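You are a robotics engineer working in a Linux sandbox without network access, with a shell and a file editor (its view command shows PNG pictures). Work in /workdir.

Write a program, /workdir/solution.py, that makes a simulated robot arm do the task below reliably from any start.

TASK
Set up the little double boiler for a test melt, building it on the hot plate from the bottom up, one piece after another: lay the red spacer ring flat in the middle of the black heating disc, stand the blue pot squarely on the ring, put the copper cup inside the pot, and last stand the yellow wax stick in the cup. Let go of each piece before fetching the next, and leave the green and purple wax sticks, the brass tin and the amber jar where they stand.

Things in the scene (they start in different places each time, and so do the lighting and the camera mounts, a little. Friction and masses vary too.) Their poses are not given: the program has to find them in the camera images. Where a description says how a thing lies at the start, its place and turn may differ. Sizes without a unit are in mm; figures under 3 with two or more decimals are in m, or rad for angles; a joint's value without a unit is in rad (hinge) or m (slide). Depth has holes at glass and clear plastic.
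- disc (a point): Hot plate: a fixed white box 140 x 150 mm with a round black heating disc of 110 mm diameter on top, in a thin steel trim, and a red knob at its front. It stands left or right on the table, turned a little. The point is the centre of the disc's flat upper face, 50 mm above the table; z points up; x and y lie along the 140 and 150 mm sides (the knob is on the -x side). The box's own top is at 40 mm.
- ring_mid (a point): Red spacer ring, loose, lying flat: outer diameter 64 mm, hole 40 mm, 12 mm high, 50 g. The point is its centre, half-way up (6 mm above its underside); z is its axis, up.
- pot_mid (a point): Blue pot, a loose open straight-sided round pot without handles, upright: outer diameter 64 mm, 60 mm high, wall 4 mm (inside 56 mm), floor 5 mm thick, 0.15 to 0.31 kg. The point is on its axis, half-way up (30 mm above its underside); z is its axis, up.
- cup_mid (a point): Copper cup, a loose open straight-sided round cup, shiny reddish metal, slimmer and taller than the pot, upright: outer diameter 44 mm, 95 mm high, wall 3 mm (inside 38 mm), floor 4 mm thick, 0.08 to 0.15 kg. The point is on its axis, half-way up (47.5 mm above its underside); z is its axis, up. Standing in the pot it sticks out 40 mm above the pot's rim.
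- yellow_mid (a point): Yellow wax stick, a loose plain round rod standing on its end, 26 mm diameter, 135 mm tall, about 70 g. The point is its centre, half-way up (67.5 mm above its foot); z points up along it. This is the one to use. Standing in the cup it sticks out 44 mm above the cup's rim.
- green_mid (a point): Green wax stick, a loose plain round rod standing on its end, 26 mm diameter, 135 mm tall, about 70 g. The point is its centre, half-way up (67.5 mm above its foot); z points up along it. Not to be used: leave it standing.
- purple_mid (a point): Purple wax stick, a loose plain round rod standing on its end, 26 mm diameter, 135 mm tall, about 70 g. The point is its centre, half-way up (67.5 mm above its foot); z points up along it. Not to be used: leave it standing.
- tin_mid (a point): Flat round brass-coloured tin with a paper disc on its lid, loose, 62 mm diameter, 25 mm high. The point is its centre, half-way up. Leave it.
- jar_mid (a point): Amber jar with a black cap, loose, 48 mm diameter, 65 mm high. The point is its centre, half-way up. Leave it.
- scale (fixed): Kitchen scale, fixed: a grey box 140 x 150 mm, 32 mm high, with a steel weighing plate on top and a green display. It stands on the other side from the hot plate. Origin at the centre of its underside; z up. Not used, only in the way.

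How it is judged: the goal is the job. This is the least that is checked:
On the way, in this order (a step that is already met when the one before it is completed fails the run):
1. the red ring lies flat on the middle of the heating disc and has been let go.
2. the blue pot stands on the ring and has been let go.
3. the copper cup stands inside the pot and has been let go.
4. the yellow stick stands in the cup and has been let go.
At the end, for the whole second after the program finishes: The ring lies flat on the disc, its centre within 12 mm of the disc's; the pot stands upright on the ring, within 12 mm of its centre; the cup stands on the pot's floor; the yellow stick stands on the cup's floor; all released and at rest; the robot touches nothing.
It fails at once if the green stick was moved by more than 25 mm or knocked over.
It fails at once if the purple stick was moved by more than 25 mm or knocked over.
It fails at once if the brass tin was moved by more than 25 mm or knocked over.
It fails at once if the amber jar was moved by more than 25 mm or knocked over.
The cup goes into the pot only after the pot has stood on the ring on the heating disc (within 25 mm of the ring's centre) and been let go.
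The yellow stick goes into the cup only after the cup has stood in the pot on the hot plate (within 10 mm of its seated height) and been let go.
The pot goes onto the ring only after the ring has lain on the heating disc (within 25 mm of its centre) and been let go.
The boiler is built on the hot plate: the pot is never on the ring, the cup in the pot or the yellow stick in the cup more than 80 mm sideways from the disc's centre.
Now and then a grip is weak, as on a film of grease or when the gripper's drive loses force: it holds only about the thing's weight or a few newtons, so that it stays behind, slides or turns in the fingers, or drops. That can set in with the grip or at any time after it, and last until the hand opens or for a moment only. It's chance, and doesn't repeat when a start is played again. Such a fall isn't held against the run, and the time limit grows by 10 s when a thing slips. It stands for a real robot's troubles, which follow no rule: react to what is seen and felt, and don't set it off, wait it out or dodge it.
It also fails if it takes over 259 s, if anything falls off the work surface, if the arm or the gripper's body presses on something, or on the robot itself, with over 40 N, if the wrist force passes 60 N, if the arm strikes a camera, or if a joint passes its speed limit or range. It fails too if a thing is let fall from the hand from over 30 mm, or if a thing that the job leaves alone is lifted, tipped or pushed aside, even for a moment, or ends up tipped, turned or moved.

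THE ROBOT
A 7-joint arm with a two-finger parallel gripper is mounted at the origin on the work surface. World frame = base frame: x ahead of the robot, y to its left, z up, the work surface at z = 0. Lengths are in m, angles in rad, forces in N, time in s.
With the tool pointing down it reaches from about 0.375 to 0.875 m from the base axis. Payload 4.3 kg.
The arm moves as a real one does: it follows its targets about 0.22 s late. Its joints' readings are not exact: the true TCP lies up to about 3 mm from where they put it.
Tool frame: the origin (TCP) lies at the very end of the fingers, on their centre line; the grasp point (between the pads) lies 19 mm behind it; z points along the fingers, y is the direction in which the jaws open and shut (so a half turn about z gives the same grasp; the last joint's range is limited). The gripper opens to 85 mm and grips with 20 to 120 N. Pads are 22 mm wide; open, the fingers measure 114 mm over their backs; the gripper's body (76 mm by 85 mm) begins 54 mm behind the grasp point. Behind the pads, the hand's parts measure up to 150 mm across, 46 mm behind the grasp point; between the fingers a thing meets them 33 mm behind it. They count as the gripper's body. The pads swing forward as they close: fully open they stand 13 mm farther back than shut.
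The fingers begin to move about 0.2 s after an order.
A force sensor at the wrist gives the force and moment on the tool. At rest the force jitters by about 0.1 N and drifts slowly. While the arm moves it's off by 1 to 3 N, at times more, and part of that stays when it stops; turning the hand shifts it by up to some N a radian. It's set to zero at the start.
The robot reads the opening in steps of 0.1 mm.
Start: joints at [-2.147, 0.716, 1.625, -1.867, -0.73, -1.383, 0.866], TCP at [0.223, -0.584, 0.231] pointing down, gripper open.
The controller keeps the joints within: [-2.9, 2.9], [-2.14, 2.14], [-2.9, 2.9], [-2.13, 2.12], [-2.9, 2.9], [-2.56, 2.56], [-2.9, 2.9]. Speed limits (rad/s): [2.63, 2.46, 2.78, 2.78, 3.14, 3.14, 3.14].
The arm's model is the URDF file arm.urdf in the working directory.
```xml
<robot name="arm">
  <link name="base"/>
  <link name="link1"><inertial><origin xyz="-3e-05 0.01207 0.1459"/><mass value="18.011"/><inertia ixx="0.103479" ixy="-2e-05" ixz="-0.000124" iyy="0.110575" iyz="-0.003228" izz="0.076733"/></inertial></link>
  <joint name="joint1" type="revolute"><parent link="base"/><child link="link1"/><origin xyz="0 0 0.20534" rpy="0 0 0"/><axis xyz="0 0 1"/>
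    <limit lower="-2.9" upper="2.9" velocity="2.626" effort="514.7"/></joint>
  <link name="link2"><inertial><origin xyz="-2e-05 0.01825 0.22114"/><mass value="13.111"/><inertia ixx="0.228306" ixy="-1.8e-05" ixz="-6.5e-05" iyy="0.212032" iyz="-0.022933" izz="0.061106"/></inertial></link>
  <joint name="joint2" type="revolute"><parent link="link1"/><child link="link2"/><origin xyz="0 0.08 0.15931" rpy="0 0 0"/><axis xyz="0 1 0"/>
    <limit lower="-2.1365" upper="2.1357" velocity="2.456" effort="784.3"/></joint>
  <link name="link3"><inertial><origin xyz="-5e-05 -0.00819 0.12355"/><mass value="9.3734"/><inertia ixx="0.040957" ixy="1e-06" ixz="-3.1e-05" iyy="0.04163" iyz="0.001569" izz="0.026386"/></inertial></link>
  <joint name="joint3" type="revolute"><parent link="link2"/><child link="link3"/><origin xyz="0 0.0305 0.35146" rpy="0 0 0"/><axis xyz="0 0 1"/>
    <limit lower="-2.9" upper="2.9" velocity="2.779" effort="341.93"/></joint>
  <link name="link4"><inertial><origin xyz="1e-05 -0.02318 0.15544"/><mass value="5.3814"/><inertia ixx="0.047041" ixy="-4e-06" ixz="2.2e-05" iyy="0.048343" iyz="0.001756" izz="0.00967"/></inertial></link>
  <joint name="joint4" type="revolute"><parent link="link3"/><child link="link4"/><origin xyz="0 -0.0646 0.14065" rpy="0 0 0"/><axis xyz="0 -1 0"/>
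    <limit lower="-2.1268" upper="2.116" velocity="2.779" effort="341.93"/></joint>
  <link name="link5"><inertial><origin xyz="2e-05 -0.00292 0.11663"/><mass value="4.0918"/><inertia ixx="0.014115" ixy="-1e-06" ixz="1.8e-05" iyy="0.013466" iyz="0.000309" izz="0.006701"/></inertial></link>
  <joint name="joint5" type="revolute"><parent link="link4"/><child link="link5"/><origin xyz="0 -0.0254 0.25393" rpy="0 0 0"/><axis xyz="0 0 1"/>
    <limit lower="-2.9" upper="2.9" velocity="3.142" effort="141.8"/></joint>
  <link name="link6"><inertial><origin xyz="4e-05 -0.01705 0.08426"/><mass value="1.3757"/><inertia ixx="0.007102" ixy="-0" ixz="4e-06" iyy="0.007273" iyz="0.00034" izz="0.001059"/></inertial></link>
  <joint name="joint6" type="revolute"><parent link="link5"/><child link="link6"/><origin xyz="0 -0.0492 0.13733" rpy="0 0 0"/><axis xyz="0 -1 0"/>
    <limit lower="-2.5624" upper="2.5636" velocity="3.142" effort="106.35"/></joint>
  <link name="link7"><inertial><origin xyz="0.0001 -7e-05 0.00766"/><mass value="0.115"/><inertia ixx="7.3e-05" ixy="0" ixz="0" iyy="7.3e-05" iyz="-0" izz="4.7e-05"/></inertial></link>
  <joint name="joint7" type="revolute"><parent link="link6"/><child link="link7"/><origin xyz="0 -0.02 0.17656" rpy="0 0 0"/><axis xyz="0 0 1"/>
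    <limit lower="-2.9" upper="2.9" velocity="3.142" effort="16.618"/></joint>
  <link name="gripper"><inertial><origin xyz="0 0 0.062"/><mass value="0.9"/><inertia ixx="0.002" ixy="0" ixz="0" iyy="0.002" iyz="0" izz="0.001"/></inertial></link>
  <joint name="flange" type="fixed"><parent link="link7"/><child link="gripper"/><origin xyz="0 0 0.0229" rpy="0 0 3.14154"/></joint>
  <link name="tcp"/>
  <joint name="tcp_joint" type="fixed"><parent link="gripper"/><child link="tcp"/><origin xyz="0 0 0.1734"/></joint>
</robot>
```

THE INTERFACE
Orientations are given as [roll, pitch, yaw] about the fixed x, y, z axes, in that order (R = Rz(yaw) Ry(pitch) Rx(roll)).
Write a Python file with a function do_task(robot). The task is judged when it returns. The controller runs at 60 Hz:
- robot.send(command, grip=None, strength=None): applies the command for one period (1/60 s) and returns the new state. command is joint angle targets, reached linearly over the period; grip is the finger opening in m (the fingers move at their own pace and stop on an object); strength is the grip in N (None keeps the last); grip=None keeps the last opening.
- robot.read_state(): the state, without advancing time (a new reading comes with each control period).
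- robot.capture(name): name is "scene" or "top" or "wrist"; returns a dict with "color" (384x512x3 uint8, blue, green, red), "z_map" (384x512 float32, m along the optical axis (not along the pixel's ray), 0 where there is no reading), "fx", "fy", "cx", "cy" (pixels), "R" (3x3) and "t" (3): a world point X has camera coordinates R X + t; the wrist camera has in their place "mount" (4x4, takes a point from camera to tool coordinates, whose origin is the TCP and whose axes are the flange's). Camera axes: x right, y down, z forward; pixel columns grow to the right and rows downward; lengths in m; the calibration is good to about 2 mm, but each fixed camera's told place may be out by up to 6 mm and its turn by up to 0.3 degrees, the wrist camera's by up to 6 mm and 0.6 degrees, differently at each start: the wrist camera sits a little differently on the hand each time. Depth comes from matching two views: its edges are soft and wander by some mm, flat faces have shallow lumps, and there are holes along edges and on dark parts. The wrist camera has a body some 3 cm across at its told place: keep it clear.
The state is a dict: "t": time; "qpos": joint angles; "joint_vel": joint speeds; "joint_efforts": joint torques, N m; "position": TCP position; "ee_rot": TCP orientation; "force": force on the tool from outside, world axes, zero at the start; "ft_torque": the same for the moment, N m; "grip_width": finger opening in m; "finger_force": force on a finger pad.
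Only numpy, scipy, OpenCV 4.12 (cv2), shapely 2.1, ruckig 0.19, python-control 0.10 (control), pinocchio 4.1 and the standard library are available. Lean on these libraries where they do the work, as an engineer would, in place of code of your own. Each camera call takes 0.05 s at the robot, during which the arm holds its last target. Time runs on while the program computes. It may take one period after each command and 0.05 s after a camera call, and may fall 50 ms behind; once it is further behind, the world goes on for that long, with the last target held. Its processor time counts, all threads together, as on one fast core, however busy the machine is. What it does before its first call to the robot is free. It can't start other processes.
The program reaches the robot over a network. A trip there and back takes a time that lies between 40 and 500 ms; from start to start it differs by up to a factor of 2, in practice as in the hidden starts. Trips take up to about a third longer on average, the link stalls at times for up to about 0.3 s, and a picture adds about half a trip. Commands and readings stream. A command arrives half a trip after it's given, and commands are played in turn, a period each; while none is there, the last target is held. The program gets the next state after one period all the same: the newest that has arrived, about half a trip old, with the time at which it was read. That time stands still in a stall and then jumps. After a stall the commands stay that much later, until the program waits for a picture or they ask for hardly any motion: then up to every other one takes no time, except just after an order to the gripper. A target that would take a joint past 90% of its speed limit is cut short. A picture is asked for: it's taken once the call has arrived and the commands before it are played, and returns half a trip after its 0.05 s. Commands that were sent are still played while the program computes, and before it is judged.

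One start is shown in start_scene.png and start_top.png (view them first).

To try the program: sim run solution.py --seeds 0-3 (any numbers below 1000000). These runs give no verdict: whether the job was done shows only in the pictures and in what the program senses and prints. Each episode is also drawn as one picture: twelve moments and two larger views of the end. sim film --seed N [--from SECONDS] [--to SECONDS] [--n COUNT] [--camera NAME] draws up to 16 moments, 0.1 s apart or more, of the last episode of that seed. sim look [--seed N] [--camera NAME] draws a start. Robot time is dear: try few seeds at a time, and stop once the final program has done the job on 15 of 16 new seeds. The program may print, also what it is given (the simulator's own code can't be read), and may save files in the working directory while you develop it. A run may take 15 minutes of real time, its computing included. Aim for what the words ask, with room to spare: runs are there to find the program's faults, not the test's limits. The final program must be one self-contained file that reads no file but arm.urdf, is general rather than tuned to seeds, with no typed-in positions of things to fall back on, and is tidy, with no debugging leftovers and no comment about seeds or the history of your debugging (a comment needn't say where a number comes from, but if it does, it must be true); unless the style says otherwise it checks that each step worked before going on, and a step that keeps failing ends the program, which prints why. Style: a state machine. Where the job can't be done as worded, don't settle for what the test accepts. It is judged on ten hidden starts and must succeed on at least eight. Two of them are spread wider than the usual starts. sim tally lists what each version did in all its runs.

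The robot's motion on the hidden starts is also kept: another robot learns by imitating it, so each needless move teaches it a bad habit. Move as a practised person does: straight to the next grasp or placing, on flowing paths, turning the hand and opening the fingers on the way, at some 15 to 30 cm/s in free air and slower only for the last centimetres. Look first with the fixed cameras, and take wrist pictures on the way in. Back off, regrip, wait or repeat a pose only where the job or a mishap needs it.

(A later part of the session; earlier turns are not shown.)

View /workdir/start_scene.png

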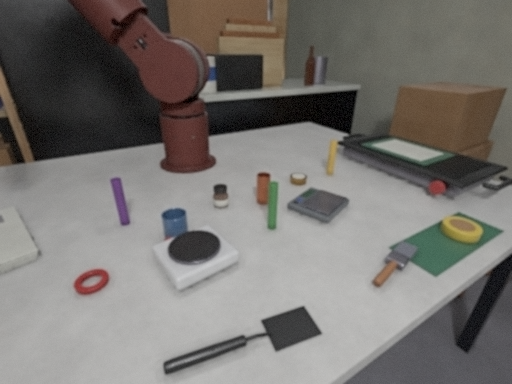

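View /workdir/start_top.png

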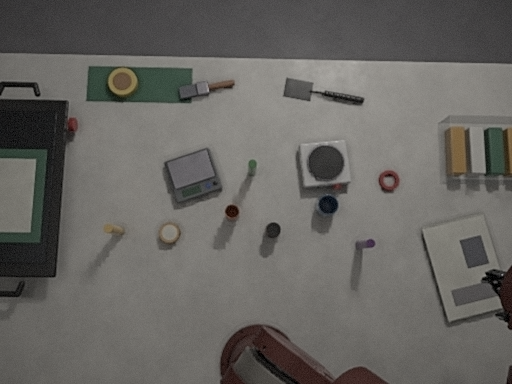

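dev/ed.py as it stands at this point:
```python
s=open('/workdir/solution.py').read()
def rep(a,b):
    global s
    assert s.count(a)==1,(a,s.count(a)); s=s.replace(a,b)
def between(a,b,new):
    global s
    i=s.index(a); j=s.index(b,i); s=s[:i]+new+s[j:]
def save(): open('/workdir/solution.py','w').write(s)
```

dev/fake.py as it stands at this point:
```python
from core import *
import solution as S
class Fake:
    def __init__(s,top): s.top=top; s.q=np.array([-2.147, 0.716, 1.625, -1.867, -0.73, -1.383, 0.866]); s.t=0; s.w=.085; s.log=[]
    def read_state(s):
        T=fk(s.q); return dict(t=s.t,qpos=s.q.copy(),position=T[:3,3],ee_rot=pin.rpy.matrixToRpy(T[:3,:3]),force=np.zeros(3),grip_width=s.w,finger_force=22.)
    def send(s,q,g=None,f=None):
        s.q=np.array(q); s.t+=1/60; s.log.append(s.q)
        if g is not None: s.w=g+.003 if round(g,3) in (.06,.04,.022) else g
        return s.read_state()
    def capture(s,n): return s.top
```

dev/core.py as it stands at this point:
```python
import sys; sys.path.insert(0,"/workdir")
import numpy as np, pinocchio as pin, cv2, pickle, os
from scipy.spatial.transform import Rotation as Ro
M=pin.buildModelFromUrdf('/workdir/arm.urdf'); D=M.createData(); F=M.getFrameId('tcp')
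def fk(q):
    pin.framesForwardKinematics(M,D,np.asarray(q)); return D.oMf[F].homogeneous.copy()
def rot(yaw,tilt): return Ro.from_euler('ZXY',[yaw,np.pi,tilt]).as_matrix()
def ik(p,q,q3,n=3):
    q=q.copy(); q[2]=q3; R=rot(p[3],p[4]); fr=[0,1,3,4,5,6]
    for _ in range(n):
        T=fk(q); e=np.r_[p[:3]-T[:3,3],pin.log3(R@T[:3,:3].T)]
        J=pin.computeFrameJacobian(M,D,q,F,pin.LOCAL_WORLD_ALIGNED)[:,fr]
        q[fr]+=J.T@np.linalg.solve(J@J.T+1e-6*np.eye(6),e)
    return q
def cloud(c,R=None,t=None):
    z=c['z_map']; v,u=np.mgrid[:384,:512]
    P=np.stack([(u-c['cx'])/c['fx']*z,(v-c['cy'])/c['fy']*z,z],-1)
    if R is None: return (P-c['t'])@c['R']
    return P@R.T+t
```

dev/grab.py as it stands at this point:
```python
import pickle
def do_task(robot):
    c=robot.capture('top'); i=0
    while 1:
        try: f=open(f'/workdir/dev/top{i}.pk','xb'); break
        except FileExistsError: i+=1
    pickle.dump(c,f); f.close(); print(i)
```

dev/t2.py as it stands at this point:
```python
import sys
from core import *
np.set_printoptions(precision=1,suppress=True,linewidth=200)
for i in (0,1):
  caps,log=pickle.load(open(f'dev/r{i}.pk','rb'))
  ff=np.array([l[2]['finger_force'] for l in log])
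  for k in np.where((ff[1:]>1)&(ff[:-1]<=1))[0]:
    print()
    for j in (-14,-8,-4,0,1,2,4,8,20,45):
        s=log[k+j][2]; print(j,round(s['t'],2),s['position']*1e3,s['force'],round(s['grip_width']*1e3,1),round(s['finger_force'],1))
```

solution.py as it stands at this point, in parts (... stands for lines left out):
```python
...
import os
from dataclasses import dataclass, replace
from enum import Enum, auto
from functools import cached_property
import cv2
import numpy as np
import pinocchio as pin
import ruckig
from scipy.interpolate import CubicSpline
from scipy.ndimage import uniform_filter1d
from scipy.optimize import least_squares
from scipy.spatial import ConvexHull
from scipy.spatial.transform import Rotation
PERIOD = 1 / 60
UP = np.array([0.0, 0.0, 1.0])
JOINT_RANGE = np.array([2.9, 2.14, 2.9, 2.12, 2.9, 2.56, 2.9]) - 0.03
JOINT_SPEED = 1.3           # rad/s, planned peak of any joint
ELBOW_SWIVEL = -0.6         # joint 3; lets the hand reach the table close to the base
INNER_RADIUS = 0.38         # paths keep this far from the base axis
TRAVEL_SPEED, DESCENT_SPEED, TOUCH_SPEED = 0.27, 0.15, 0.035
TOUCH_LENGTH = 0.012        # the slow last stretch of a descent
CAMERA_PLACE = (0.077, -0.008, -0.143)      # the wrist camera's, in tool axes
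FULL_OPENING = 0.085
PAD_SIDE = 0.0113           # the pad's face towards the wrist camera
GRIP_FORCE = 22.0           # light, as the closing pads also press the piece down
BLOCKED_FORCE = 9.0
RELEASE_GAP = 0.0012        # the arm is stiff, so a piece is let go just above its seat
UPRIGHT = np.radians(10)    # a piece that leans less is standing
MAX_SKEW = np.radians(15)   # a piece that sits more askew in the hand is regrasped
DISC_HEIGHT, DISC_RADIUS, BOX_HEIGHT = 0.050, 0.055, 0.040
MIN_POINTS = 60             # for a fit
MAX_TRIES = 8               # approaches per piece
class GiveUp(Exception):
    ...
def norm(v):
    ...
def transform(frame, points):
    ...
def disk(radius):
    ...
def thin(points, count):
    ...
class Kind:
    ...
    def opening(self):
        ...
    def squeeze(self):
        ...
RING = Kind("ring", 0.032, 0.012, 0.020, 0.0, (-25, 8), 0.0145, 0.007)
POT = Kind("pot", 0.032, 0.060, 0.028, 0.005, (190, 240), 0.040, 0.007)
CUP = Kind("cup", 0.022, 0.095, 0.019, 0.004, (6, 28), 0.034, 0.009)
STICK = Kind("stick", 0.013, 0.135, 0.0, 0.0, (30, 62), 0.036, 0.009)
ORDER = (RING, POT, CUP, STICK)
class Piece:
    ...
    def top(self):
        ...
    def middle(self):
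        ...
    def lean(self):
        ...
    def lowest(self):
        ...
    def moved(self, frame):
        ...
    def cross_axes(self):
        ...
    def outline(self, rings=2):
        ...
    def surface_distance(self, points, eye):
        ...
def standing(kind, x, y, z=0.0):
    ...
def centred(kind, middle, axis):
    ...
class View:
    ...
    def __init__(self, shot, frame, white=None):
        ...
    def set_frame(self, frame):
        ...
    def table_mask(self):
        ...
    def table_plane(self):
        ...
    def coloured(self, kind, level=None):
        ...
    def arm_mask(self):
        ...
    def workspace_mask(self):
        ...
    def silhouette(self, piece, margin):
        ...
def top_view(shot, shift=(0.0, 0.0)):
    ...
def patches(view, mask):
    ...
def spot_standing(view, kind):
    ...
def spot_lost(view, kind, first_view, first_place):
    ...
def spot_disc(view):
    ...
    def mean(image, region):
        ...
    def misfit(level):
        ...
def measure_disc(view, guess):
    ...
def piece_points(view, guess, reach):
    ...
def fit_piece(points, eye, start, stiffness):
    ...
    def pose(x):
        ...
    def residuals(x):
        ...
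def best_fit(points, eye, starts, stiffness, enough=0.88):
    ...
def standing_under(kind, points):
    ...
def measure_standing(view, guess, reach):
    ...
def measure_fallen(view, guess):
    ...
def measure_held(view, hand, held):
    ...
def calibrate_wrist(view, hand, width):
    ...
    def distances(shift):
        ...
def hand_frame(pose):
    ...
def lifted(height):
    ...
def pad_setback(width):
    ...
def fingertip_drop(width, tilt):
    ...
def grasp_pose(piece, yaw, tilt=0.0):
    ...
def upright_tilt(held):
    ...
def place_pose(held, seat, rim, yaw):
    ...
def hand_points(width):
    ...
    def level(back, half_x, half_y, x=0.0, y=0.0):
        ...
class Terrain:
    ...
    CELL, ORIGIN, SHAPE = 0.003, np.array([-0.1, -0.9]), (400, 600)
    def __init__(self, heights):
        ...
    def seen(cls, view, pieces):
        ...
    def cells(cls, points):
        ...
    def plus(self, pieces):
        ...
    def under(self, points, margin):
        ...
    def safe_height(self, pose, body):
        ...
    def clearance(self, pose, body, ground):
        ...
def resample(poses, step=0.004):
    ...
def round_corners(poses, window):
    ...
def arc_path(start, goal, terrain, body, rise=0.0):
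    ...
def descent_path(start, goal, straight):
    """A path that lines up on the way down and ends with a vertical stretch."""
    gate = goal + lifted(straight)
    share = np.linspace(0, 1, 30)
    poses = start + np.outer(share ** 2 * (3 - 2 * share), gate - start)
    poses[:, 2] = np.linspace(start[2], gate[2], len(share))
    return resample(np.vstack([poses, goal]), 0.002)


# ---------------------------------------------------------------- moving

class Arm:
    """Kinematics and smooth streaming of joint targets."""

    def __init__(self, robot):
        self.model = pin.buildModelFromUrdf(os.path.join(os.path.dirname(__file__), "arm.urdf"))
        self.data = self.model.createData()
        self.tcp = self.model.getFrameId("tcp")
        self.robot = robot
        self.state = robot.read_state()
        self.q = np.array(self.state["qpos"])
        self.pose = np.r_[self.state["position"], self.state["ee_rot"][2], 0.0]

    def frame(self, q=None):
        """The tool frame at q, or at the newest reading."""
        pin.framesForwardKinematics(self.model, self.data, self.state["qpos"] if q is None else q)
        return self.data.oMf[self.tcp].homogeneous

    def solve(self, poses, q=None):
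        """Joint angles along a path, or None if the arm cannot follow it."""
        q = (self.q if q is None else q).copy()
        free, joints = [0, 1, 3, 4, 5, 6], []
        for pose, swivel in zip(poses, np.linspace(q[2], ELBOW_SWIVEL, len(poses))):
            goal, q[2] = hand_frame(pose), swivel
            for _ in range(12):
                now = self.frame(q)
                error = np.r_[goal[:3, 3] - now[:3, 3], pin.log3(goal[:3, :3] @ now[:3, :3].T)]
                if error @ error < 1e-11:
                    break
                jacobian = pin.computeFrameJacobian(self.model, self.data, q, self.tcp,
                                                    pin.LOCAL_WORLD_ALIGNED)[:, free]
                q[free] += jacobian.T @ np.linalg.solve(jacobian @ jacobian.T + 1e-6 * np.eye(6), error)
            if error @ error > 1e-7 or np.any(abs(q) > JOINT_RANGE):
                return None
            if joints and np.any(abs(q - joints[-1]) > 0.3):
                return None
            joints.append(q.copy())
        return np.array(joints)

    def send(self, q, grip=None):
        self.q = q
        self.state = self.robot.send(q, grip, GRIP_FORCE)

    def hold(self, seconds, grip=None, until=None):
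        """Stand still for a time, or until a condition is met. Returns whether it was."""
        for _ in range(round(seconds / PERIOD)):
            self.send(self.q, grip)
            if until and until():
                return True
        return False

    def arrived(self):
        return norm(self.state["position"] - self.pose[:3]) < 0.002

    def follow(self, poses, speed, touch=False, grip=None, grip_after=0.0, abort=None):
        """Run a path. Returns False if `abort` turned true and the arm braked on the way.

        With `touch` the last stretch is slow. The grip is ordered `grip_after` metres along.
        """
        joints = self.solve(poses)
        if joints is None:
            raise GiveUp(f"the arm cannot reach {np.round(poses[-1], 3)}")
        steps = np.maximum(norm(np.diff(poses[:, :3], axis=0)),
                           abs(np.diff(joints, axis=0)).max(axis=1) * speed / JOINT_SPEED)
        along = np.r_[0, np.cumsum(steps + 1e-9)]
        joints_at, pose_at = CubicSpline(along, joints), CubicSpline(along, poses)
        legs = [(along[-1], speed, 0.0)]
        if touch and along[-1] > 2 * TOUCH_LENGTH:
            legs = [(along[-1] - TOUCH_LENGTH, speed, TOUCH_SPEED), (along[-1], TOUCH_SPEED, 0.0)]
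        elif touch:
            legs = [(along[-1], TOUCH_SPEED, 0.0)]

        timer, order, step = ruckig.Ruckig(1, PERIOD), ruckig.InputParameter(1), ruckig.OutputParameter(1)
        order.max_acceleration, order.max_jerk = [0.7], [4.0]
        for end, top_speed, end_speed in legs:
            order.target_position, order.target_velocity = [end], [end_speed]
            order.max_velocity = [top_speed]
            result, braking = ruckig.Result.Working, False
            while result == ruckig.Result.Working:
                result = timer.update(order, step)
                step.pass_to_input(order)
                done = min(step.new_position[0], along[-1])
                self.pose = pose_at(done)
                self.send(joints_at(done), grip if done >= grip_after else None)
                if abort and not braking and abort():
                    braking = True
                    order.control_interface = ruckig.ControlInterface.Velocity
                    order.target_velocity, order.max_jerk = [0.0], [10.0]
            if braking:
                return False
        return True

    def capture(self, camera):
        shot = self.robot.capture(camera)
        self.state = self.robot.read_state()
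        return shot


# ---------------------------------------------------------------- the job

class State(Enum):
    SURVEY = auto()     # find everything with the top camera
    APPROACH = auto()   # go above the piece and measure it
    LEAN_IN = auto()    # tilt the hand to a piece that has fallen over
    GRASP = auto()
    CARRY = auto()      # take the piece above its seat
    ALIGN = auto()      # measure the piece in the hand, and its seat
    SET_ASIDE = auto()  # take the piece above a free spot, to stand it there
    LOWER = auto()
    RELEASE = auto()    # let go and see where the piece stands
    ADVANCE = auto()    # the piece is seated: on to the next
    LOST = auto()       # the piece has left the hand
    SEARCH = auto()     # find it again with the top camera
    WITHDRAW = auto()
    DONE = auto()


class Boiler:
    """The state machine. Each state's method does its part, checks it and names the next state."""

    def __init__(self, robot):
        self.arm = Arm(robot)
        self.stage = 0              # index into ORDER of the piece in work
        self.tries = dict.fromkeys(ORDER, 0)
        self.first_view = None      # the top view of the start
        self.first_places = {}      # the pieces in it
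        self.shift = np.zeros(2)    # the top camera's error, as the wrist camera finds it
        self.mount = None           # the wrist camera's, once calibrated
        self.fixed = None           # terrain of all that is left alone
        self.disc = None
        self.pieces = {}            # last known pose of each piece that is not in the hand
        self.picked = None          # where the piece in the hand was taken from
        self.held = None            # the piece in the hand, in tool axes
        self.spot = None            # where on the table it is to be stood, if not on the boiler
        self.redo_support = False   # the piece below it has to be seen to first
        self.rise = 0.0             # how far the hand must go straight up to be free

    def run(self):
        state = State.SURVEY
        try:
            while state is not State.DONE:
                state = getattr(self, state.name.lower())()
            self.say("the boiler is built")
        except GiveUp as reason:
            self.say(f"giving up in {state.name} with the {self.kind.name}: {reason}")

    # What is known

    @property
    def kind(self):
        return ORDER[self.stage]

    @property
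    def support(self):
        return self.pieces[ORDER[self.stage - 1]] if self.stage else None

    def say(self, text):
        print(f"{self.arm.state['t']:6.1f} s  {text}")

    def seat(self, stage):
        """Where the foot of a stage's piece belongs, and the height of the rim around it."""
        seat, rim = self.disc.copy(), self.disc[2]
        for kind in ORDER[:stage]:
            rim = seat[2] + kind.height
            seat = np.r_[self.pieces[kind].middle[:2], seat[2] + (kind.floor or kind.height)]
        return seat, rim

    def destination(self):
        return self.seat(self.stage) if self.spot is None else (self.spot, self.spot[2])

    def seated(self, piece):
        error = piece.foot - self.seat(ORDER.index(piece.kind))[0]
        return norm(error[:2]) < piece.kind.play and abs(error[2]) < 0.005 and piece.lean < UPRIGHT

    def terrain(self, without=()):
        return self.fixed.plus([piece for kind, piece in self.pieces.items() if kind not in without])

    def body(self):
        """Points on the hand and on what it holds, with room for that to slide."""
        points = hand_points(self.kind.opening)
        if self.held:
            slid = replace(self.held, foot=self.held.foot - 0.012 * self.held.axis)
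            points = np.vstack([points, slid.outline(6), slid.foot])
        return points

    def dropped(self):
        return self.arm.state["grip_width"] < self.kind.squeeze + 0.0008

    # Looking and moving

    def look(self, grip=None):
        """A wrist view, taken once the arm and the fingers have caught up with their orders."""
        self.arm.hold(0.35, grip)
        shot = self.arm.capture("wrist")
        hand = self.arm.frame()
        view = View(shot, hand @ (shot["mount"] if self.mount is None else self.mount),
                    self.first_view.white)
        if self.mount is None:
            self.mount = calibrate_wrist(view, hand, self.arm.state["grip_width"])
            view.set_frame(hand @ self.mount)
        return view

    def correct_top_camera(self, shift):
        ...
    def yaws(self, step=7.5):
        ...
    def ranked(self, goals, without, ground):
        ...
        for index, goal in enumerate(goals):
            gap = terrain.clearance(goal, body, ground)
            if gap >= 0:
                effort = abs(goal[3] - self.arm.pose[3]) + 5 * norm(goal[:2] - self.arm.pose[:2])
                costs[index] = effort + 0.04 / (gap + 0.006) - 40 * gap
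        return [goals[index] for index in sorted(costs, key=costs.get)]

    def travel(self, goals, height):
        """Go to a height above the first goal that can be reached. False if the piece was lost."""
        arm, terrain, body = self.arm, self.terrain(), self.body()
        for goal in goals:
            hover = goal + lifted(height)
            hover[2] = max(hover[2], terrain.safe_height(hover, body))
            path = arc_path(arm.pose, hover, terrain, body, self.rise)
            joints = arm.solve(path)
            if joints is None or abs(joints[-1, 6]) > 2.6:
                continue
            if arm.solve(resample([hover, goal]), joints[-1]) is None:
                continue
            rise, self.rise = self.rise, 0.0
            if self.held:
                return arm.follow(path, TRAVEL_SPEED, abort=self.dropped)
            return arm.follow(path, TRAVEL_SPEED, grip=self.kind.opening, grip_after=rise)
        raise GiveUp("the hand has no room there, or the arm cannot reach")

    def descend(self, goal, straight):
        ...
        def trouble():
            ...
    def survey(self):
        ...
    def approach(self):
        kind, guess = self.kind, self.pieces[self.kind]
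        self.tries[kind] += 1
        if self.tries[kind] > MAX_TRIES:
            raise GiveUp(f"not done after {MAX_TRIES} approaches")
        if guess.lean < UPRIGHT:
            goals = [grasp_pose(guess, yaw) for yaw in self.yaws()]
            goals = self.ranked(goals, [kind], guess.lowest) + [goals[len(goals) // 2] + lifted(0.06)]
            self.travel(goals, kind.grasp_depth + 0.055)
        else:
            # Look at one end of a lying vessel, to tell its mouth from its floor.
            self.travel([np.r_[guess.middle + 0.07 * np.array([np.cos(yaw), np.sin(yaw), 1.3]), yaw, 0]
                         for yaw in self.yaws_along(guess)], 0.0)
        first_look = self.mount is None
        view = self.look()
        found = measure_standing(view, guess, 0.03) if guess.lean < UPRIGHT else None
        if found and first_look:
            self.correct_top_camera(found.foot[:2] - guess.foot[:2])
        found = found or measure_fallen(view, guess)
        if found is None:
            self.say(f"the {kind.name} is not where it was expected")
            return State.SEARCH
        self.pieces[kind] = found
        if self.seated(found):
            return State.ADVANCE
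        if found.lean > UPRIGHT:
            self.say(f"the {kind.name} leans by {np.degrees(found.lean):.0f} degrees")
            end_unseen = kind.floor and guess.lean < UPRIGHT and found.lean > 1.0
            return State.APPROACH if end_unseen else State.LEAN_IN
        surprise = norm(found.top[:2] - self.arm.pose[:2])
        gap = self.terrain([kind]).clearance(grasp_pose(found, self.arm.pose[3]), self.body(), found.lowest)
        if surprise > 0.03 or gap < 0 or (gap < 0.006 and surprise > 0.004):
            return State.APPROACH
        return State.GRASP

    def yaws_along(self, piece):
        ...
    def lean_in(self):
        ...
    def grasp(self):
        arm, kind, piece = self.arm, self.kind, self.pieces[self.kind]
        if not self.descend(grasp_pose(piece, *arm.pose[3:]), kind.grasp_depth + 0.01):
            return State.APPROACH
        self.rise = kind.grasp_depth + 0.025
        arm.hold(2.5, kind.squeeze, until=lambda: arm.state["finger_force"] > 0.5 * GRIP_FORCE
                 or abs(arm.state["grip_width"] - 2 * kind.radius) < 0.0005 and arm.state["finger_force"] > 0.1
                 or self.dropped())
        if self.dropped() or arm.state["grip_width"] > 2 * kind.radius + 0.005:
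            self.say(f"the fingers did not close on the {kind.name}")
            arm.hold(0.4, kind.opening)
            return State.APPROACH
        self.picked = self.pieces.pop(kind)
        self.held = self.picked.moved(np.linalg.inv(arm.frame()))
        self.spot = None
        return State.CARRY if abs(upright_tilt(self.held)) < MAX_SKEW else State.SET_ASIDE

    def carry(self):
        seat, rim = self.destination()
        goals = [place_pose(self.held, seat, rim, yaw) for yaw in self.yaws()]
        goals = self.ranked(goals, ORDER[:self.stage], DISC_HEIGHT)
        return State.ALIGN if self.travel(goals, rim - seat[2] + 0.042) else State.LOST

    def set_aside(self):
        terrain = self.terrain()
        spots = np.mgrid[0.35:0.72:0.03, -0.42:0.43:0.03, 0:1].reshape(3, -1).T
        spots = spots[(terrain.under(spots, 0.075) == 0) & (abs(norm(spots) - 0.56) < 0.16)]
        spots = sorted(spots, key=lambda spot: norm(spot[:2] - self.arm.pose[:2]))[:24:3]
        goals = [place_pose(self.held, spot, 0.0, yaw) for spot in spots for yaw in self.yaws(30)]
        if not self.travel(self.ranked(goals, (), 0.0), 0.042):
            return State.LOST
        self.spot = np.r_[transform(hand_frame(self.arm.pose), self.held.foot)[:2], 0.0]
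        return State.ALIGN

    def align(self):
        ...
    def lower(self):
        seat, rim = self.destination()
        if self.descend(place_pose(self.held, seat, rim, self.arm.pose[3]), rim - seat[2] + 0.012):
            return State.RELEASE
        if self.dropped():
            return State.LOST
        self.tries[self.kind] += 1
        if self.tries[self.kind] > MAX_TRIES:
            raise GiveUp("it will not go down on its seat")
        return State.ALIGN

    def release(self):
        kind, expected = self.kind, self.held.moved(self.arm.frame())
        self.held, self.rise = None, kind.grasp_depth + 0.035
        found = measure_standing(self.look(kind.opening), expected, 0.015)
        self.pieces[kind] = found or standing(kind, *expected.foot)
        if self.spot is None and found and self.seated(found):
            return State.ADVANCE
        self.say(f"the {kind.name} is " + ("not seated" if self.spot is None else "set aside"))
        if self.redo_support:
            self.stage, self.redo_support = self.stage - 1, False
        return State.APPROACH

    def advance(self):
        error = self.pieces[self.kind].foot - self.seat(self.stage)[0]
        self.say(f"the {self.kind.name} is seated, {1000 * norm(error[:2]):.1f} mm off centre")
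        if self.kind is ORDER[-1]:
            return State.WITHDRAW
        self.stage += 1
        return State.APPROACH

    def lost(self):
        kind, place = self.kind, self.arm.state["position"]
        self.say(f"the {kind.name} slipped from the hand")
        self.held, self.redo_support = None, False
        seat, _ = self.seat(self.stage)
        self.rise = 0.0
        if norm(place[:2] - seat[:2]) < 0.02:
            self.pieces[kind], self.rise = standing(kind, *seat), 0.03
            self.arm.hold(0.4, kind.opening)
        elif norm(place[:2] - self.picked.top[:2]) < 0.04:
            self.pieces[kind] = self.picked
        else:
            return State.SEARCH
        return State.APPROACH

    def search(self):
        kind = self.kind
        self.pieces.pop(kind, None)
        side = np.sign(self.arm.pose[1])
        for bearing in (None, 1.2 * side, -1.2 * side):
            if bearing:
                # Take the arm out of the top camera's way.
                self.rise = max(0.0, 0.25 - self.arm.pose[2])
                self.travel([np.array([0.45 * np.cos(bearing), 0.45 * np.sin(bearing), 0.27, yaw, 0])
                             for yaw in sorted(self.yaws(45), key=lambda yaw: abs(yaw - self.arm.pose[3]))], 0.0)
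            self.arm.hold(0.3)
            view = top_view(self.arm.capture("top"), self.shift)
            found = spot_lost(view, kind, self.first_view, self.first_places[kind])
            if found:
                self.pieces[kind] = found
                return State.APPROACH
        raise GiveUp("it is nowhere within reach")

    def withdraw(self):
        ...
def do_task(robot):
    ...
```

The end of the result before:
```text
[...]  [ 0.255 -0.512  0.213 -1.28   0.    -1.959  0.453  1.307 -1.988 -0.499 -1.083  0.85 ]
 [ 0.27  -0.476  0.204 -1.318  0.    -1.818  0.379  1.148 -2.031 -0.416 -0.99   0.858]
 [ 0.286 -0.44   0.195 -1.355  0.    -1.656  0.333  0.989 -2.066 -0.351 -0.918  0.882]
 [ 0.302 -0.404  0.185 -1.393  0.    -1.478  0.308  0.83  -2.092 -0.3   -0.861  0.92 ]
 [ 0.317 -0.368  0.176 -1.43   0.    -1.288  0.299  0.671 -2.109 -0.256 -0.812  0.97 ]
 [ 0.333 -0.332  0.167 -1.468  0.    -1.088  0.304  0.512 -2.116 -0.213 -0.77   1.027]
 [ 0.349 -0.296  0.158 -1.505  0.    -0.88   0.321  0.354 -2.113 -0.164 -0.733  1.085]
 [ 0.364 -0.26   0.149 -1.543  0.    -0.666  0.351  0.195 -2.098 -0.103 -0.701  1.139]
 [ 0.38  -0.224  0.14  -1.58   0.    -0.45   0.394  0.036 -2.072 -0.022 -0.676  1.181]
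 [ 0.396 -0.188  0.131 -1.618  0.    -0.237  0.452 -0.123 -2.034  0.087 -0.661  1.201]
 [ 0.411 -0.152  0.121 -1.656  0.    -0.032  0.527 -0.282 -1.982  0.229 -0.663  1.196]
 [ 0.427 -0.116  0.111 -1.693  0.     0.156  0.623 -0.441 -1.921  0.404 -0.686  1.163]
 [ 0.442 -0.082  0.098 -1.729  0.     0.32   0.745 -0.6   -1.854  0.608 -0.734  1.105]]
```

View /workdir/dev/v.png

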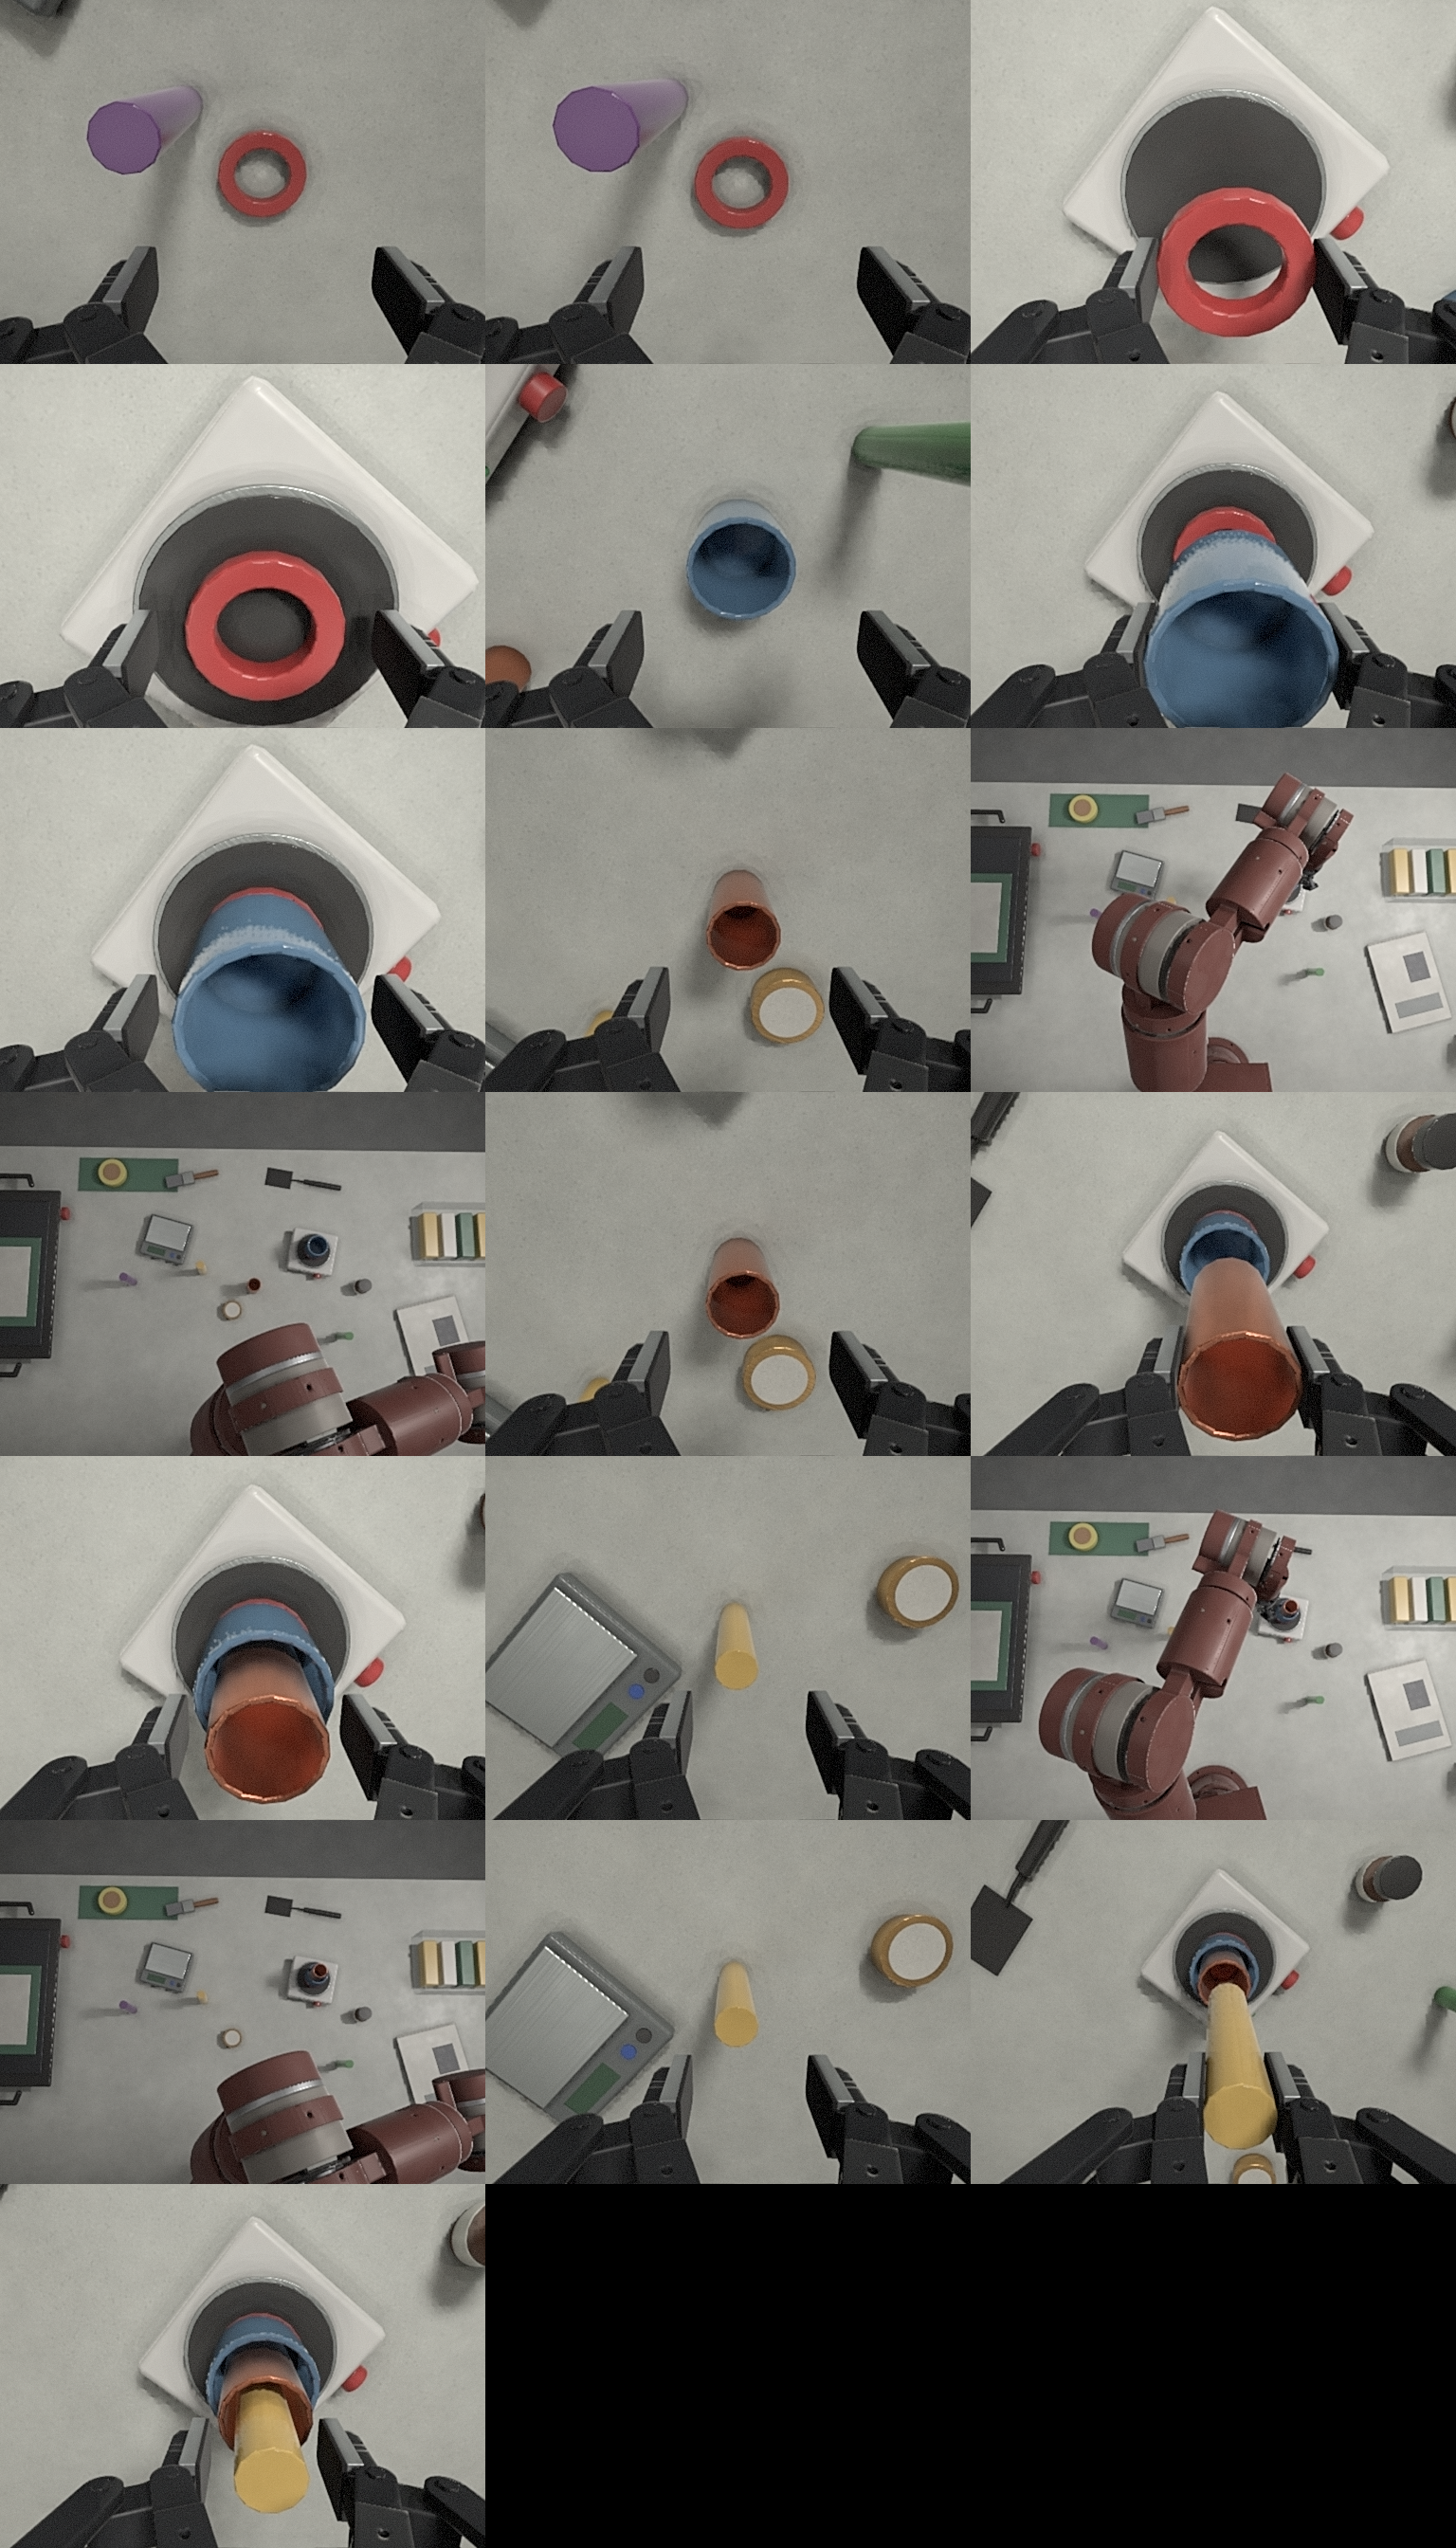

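```bash
cd /workdir/dev; python3 - <<'E'
from ed import *
rep('''        for pose, swivel in zip(poses, np.linspace(q[2], ELBOW_SWIVEL, len(poses))):
''','''        swivels = ELBOW_SWIVEL + (q[2] - ELBOW_SWIVEL) * np.linspace(1, 0, len(poses)) ** 1.7
        for pose, swivel in zip(poses, swivels):
''')
between('    def dropped(self):','    # Looking and moving','''    def dropped(self):
        empty = self.arm.state["grip_width"] < self.kind.squeeze + 0.0008
        if not empty:
            self.last_felt = self.arm.state["position"]
        return empty

    def lift_failing(self):
        """Whether the grip has gone slack while the hand is still above where it took the piece."""
        return (self.arm.state["finger_force"] < 0.35 * GRIP_FORCE and self.picked.lean < UPRIGHT
                and norm(self.arm.pose[:2] - self.picked.top[:2]) < 0.02)

''')
rep('''        self.spot = None            # where''','''        self.last_felt = None       # where the TCP was when the fingers last felt it
        self.spot = None            # where''')
rep('''    def travel(self, goals, height):
        """Go to a height above the first goal that can be reached. False if the piece was lost."""''','''    def travel(self, goals, height, abort=None):
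        """Go to a height above the first goal that can be reached. False if aborted on the way."""''')
rep('''            if self.held:
                return arm.follow(path, TRAVEL_SPEED, abort=self.dropped)
            return arm.follow(path, TRAVEL_SPEED, grip=self.kind.opening, grip_after=rise)
''','''            grip = None if self.held else self.kind.opening
            return arm.follow(path, TRAVEL_SPEED, grip=grip, grip_after=rise, abort=abort)
''')
rep('''        return State.ALIGN if self.travel(goals, rim - seat[2] + 0.042) else State.LOST
''','''        if self.travel(goals, rim - seat[2] + 0.042, lambda: self.dropped() or self.lift_failing()):
            return State.ALIGN
        if self.dropped():
            return State.LOST
        self.say(f"the grip on the {self.kind.name} has gone slack")
        self.spot = self.picked.foot
        return State.ALIGN
''')
rep("self.ranked(goals, (), 0.0), 0.042)","self.ranked(goals, (), 0.0), 0.042, self.dropped)")
rep("        self.rise = kind.grasp_depth + 0.025\n","        self.rise = kind.grasp_depth + 0.04\n")
rep("None, kind.grasp_depth + 0.035","None, kind.grasp_depth + 0.04")
between('    def lost(self):','    def search','''    def lost(self):
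        kind, place = self.kind, self.last_felt
        self.say(f"the {kind.name} slipped from the hand")
        self.held, self.redo_support, self.rise = None, False, 0.0
        seat, _ = self.seat(self.stage)
        if norm(place[:2] - seat[:2]) < 0.02:
            self.pieces[kind] = standing(kind, *seat)
        elif norm(place[:2] - self.picked.top[:2]) < 0.03:
            self.pieces[kind] = self.picked
        else:
            self.pieces[kind] = standing(kind, *place[:2], float(self.fixed.under(place, 0.0)))
        return State.APPROACH

''')
rep('''            self.correct_top_camera(found.foot[:2] - guess.foot[:2])
''','''            self.correct_top_camera(found.foot[:2] - guess.foot[:2])
            guess = found
''')
rep("norm(found.top[:2] - self.arm.pose[:2])","norm(found.top[:2] - guess.top[:2])")
rep("if surprise > 0.03 or gap < 0 or (gap < 0.006 and surprise > 0.004):","if surprise > 0.03 or gap < 0 or (gap < 0.006 and surprise > 0.004) or guess.lean > UPRIGHT:")
rep('''        if self.descend(place_pose(self.held, seat, rim, self.arm.pose[3]), rim - seat[2] + 0.012):
''','''        goal = place_pose(self.held, seat, rim, self.arm.pose[3])
        line_up = np.clip(self.arm.pose[2] - goal[2] - (rim - seat[2]), 0.003, 0.012)
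        if self.descend(goal, rim - seat[2] + line_up):
''')
save()
E
cd ..; cat > dev/t6.py <<'E'
from fake import *
import time
np.set_printoptions(precision=2,suppress=True,linewidth=200)
S.measure_standing=lambda v,g,r: S.standing(g.kind,*g.foot)
S.measure_held=lambda v,h,p:p
S.measure_disc=lambda v,g:g
class B(S.Boiler):
    def look(s,grip=None): s.arm.hold(.35,grip); s.mount=1
    def say(s,t):
        if 'seated,' not in t: s.n.append(t)
    def grasp(s):
        p=s.pieces[s.kind]; s.n.append((round(s.arm.pose[3],1),s.terrain([s.kind]).clearance(S.grasp_pose(p,*s.arm.pose[3:]),s.body(),0))); return super().grasp()
if __name__=='__main__':
  for i in range(30):
    f=Fake(pickle.load(open(f'dev/top{i}.pk','rb'))); b=B(f); b.n=[]; b.run(); Q=np.array(f.log)
    print(i,round(f.t,1),str(b.n).replace('np.float64',''),abs(np.diff(Q,axis=0)).max()*60,abs(np.diff(Q,2,axis=0)).max()*3600)
  for r in (.375,.42,.75):
    for az in (-1.1,-.9,-.5,0,.5,1.):
      f=Fake(pickle.load(open(f'dev/top1.pk','rb'))); b=B(f); b.n=[]; b.survey(); b.fixed=S.Terrain(b.fixed.heights*0); b.pieces={S.RING:S.standing(S.RING,r*np.cos(az),r*np.sin(az))}
      try: b.approach(); t=f.t; b.grasp(); b.carry(); print(r,az,round(t,1),b.n)
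      except S.GiveUp as e: print(r,az,e)
E
OMP_NUM_THREADS=1 python3 dev/t6.py
python3 - <<'E'
import sys; sys.path.insert(0,'dev')
from core import *
for i in (2,3,5):
    caps,_=pickle.load(open(f'dev/r{i}.pk','rb'))
    print([np.degrees(c[2]['ee_rot'][1]).round(1) for c in caps])
E
```

```text
0 35.0 [((-1.2), 0.003), ((-1.2), 0.03), ((-1.2), 0.03), ((-1.2), 0.03), 'the boiler is built'] 0.9273327173201729 5.547665704376392
1 31.1 [((-1.2), 0.03), ((-1.2), 0.03), ((-1.2), 0.03), ((-1.2), 0.03), 'the boiler is built'] 1.3011555082333137 6.758266794993606
2 34.0 [((-1.2), 0.03), ((-1.2), 0.03), ((-0.9), 0.03), ((-0.9), 0.03), 'the boiler is built'] 1.1131468352309115 5.448065089492715
3 32.7 [((-1.2), 0.03), ((-1.2), 0.03), ((-1.2), 0.03), ((-1.2), 0.03), 'the boiler is built'] 1.300487013459577 7.582018074215835
4 34.4 [((-1.2), 0.03), ((-1.2), 0.03), ((-1.2), 0.024), ((-1.2), 0.03), 'the boiler is built'] 1.0991356568575794 6.315898549773991
5 36.1 [((-1.2), 0.03), ((-1.2), 0.03), ((-1.2), 0.03), ((-0.6), 0.03), 'the boiler is built'] 1.0972454340531201 8.508972151147365
6 32.0 [((-1.2), 0.03), ((-1.6), 0.03), ((-1.6), 0.03), ((-0.4), 0.03), 'the boiler is built'] 1.2721603070419407 6.0656643344132455
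7 32.7 [((-1.6), 0.03), ((-1.6), 0.03), ((-1.6), 0.03), ((-1.6), 0.03), 'the boiler is built'] 1.3002750229079307 7.320408411948254
8 32.5 [((-1.2), 0.03), ((-1.2), 0.03), ((-1.2), 0.03), ((-1.2), 0.03), 'the boiler is built'] 1.3020337043331525 5.651190589687882
9 32.9 [((-1.1), 0.03), ((-1.1), 0.03), ((-1.1), 0.03), ((-1.1), 0.03), 'the boiler is built'] 1.3004532534162427 4.730475864397299
10 31.0 [((-1.2), 0.03), ((-1.2), 0.03), ((-0.8), 0.03), ((-0.8), 0.03), 'the boiler is built'] 1.3022546343579788 5.212153609848613
11 36.0 [((-1.2), 0.03), ((-1.2), 0.03), ((-1.2), 0.03), ((-2.0), 0.024), 'the boiler is built'] 1.3004583654174784 6.9382055658882
12 34.7 [((-1.2), 0.03), ((-2.0), 0.03), ((-2.0), 0.03), ((-2.0), 0.03), 'the boiler is built'] 0.9662363595291223 4.437057705523451
13 34.4 [((-1.2), 0.03), ((-1.2), 0.03), ((-1.2), 0.03), ((-1.2), 0.03), 'the boiler is built'] 0.9635113360552516 5.719036007108791
14 32.0 [((-1.3), 0.018), ((-1.3), 0.03), ((-1.5), 0.03), ((-1.5), 0.03), 'the boiler is built'] 1.179095528635119 4.438557246598762
15 32.1 [((-1.2), 0.03), ((-1.3), 0.03), ((-1.3), 0.03), ((-1.3), 0.03), 'the boiler is built'] 0.9617512825428909 5.1848434560022305
16 31.5 [((-1.2), 0.03), ((-1.2), 0.03), ((0.1), 0.03), ((0.1), 0.03), 'the boiler is built'] 1.3001704380352619 15.873752722183454
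17 33.1 [((-1.2), 0.03), ((-1.2), 0.03), ((-1.2), 0.03), ((-1.2), 0.03), 'the boiler is built'] 1.300525351860391 5.371252498445767
18 35.3 [((-1.2), 0.03), ((-1.2), 0.03), ((-1.2), 0.03), ((-1.2), 0.03), 'the boiler is built'] 0.9618561868960551 5.862464718821858
19 37.5 [((-1.2), 0.03), ((-1.1), 0.018), ((-1.1), 0.03), ((-1.1), 0.03), 'the boiler is built'] 1.300179217718549 4.499905455029252
20 31.2 [((-2.4), 0.03), ((-2.4), 0.03), ((-2.4), 0.03), ((-2.4), 0.03), 'the boiler is built'] 1.3008568888037964 6.847552252406697
21 35.7 [((-1.2), 0.03), ((-1.2), 0.03), ((-1.2), 0.03), ((-1.2), 0.03), 'the boiler is built'] 1.2885185833352786 6.856048444530938
22 29.7 [((-1.7), 0.024), ((-1.2), 0.018), ((-1.2), 0.03), ((-1.2), 0.03), 'the boiler is built'] 1.3003397761002256 8.244068305811059
23 37.2 [((-1.5), 0.03), ((-1.5), 0.03), ((-1.5), 0.03), ((-1.5), 0.03), 'the boiler is built'] 0.9676087195214489 5.005785022535392
24 34.1 [((-1.2), 0.03), ((-2.0), 0.03), ((-2.0), 0.03), ((-2.0), 0.03), 'the boiler is built'] 1.3003807239264753 5.839819060335039
25 35.9 [((-1.2), 0.03), ((-1.2), 0.03), ((-0.6), 0.03), ((-0.6), 0.03), 'the boiler is built'] 1.3001468914475556 4.3635849785578
26 32.4 [((-1.2), 0.03), ((-2.1), 0.024), ((-2.1), 0.03), ((-2.1), 0.03), 'the boiler is built'] 1.2783906714334359 5.367964244508627
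27 33.5 [((-1.2), 0.03), ((-1.2), 0.03), ((-1.2), 0.03), ((-1.2), 0.03), 'the boiler is built'] 0.9073681580347381 6.446823983124794
28 34.0 [((-1.2), 0.03), ((-1.2), 0.03), ((-1.2), 0.03), ((-1.2), 0.03), 'the boiler is built'] 1.3008787216071016 6.981064571757312
29 34.3 [((-1.2), 0.03), ((-1.2), 0.03), ((-1.2), 0.03), ((-1.2), 0.03), 'the boiler is built'] 1.2049516694121554 7.564143828177361
0.375 -1.1 2.8 [(np.float64(-1.2), 0.03)]
0.375 -0.9 2.8 [(np.float64(-1.2), 0.03)]
0.375 -0.5 3.0 [(np.float64(-1.2), 0.03)]
0.375 0 3.4 [(np.float64(-1.2), 0.0)]
0.375 0.5 4.1 [(np.float64(-1.2), 0.03)]
0.375 1.0 5.0 [(np.float64(-1.2), 0.03)]
0.42 -1.1 2.8 [(np.float64(-1.2), 0.006)]
0.42 -0.9 2.8 [(np.float64(-1.2), 0.024)]
0.42 -0.5 2.9 [(np.float64(-1.2), 0.03)]
0.42 0 3.4 [(np.float64(-1.2), 0.003)]
0.42 0.5 4.3 [(np.float64(-1.2), 0.024)]
0.42 1.0 5.2 [(np.float64(-1.2), 0.03)]
0.75 -1.1 2.7 [(np.float64(-1.2), -0.006)]
0.75 -0.9 2.7 [(np.float64(-1.2), -0.006)]
0.75 -0.5 3.1 [(np.float64(-1.2), 0.03)]
0.75 0 4.1 [(np.float64(-1.2), 0.03)]
0.75 0.5 5.3 [(np.float64(-1.2), 0.03)]
0.75 1.0 6.5 [(np.float64(-1.2), -0.006)]
[np.float64(0.0), np.float64(-0.1), np.float64(-0.1), np.float64(0.3), np.float64(0.0), np.float64(0.1), np.float64(-0.1), np.float64(0.0), np.float64(-0.2), np.float64(-0.2), np.float64(-0.0), np.float64(0.0), np.float64(0.1)]
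[np.float64(0.0), np.float64(-0.1), np.float64(0.1), np.float64(0.1), np.float64(0.0), np.float64(0.0), np.float64(-0.1), np.float64(0.0), np.float64(0.1), np.float64(-0.0), np.float64(-0.0), np.float64(-0.4), np.float64(0.1)]
[np.float64(0.0), np.float64(0.0), np.float64(-0.0), np.float64(-0.1), np.float64(-0.1), np.float64(0.0), np.float64(0.3), np.float64(0.0), np.float64(0.0), np.float64(0.0), np.float64(0.0), np.float64(-0.0), np.float64(0.1), np.float64(0.2), np.float64(-0.0), np.float64(-0.2), np.float64(-0.0), np.float64(-0.0), np.float64(-0.4), np.float64(0.1)]
```

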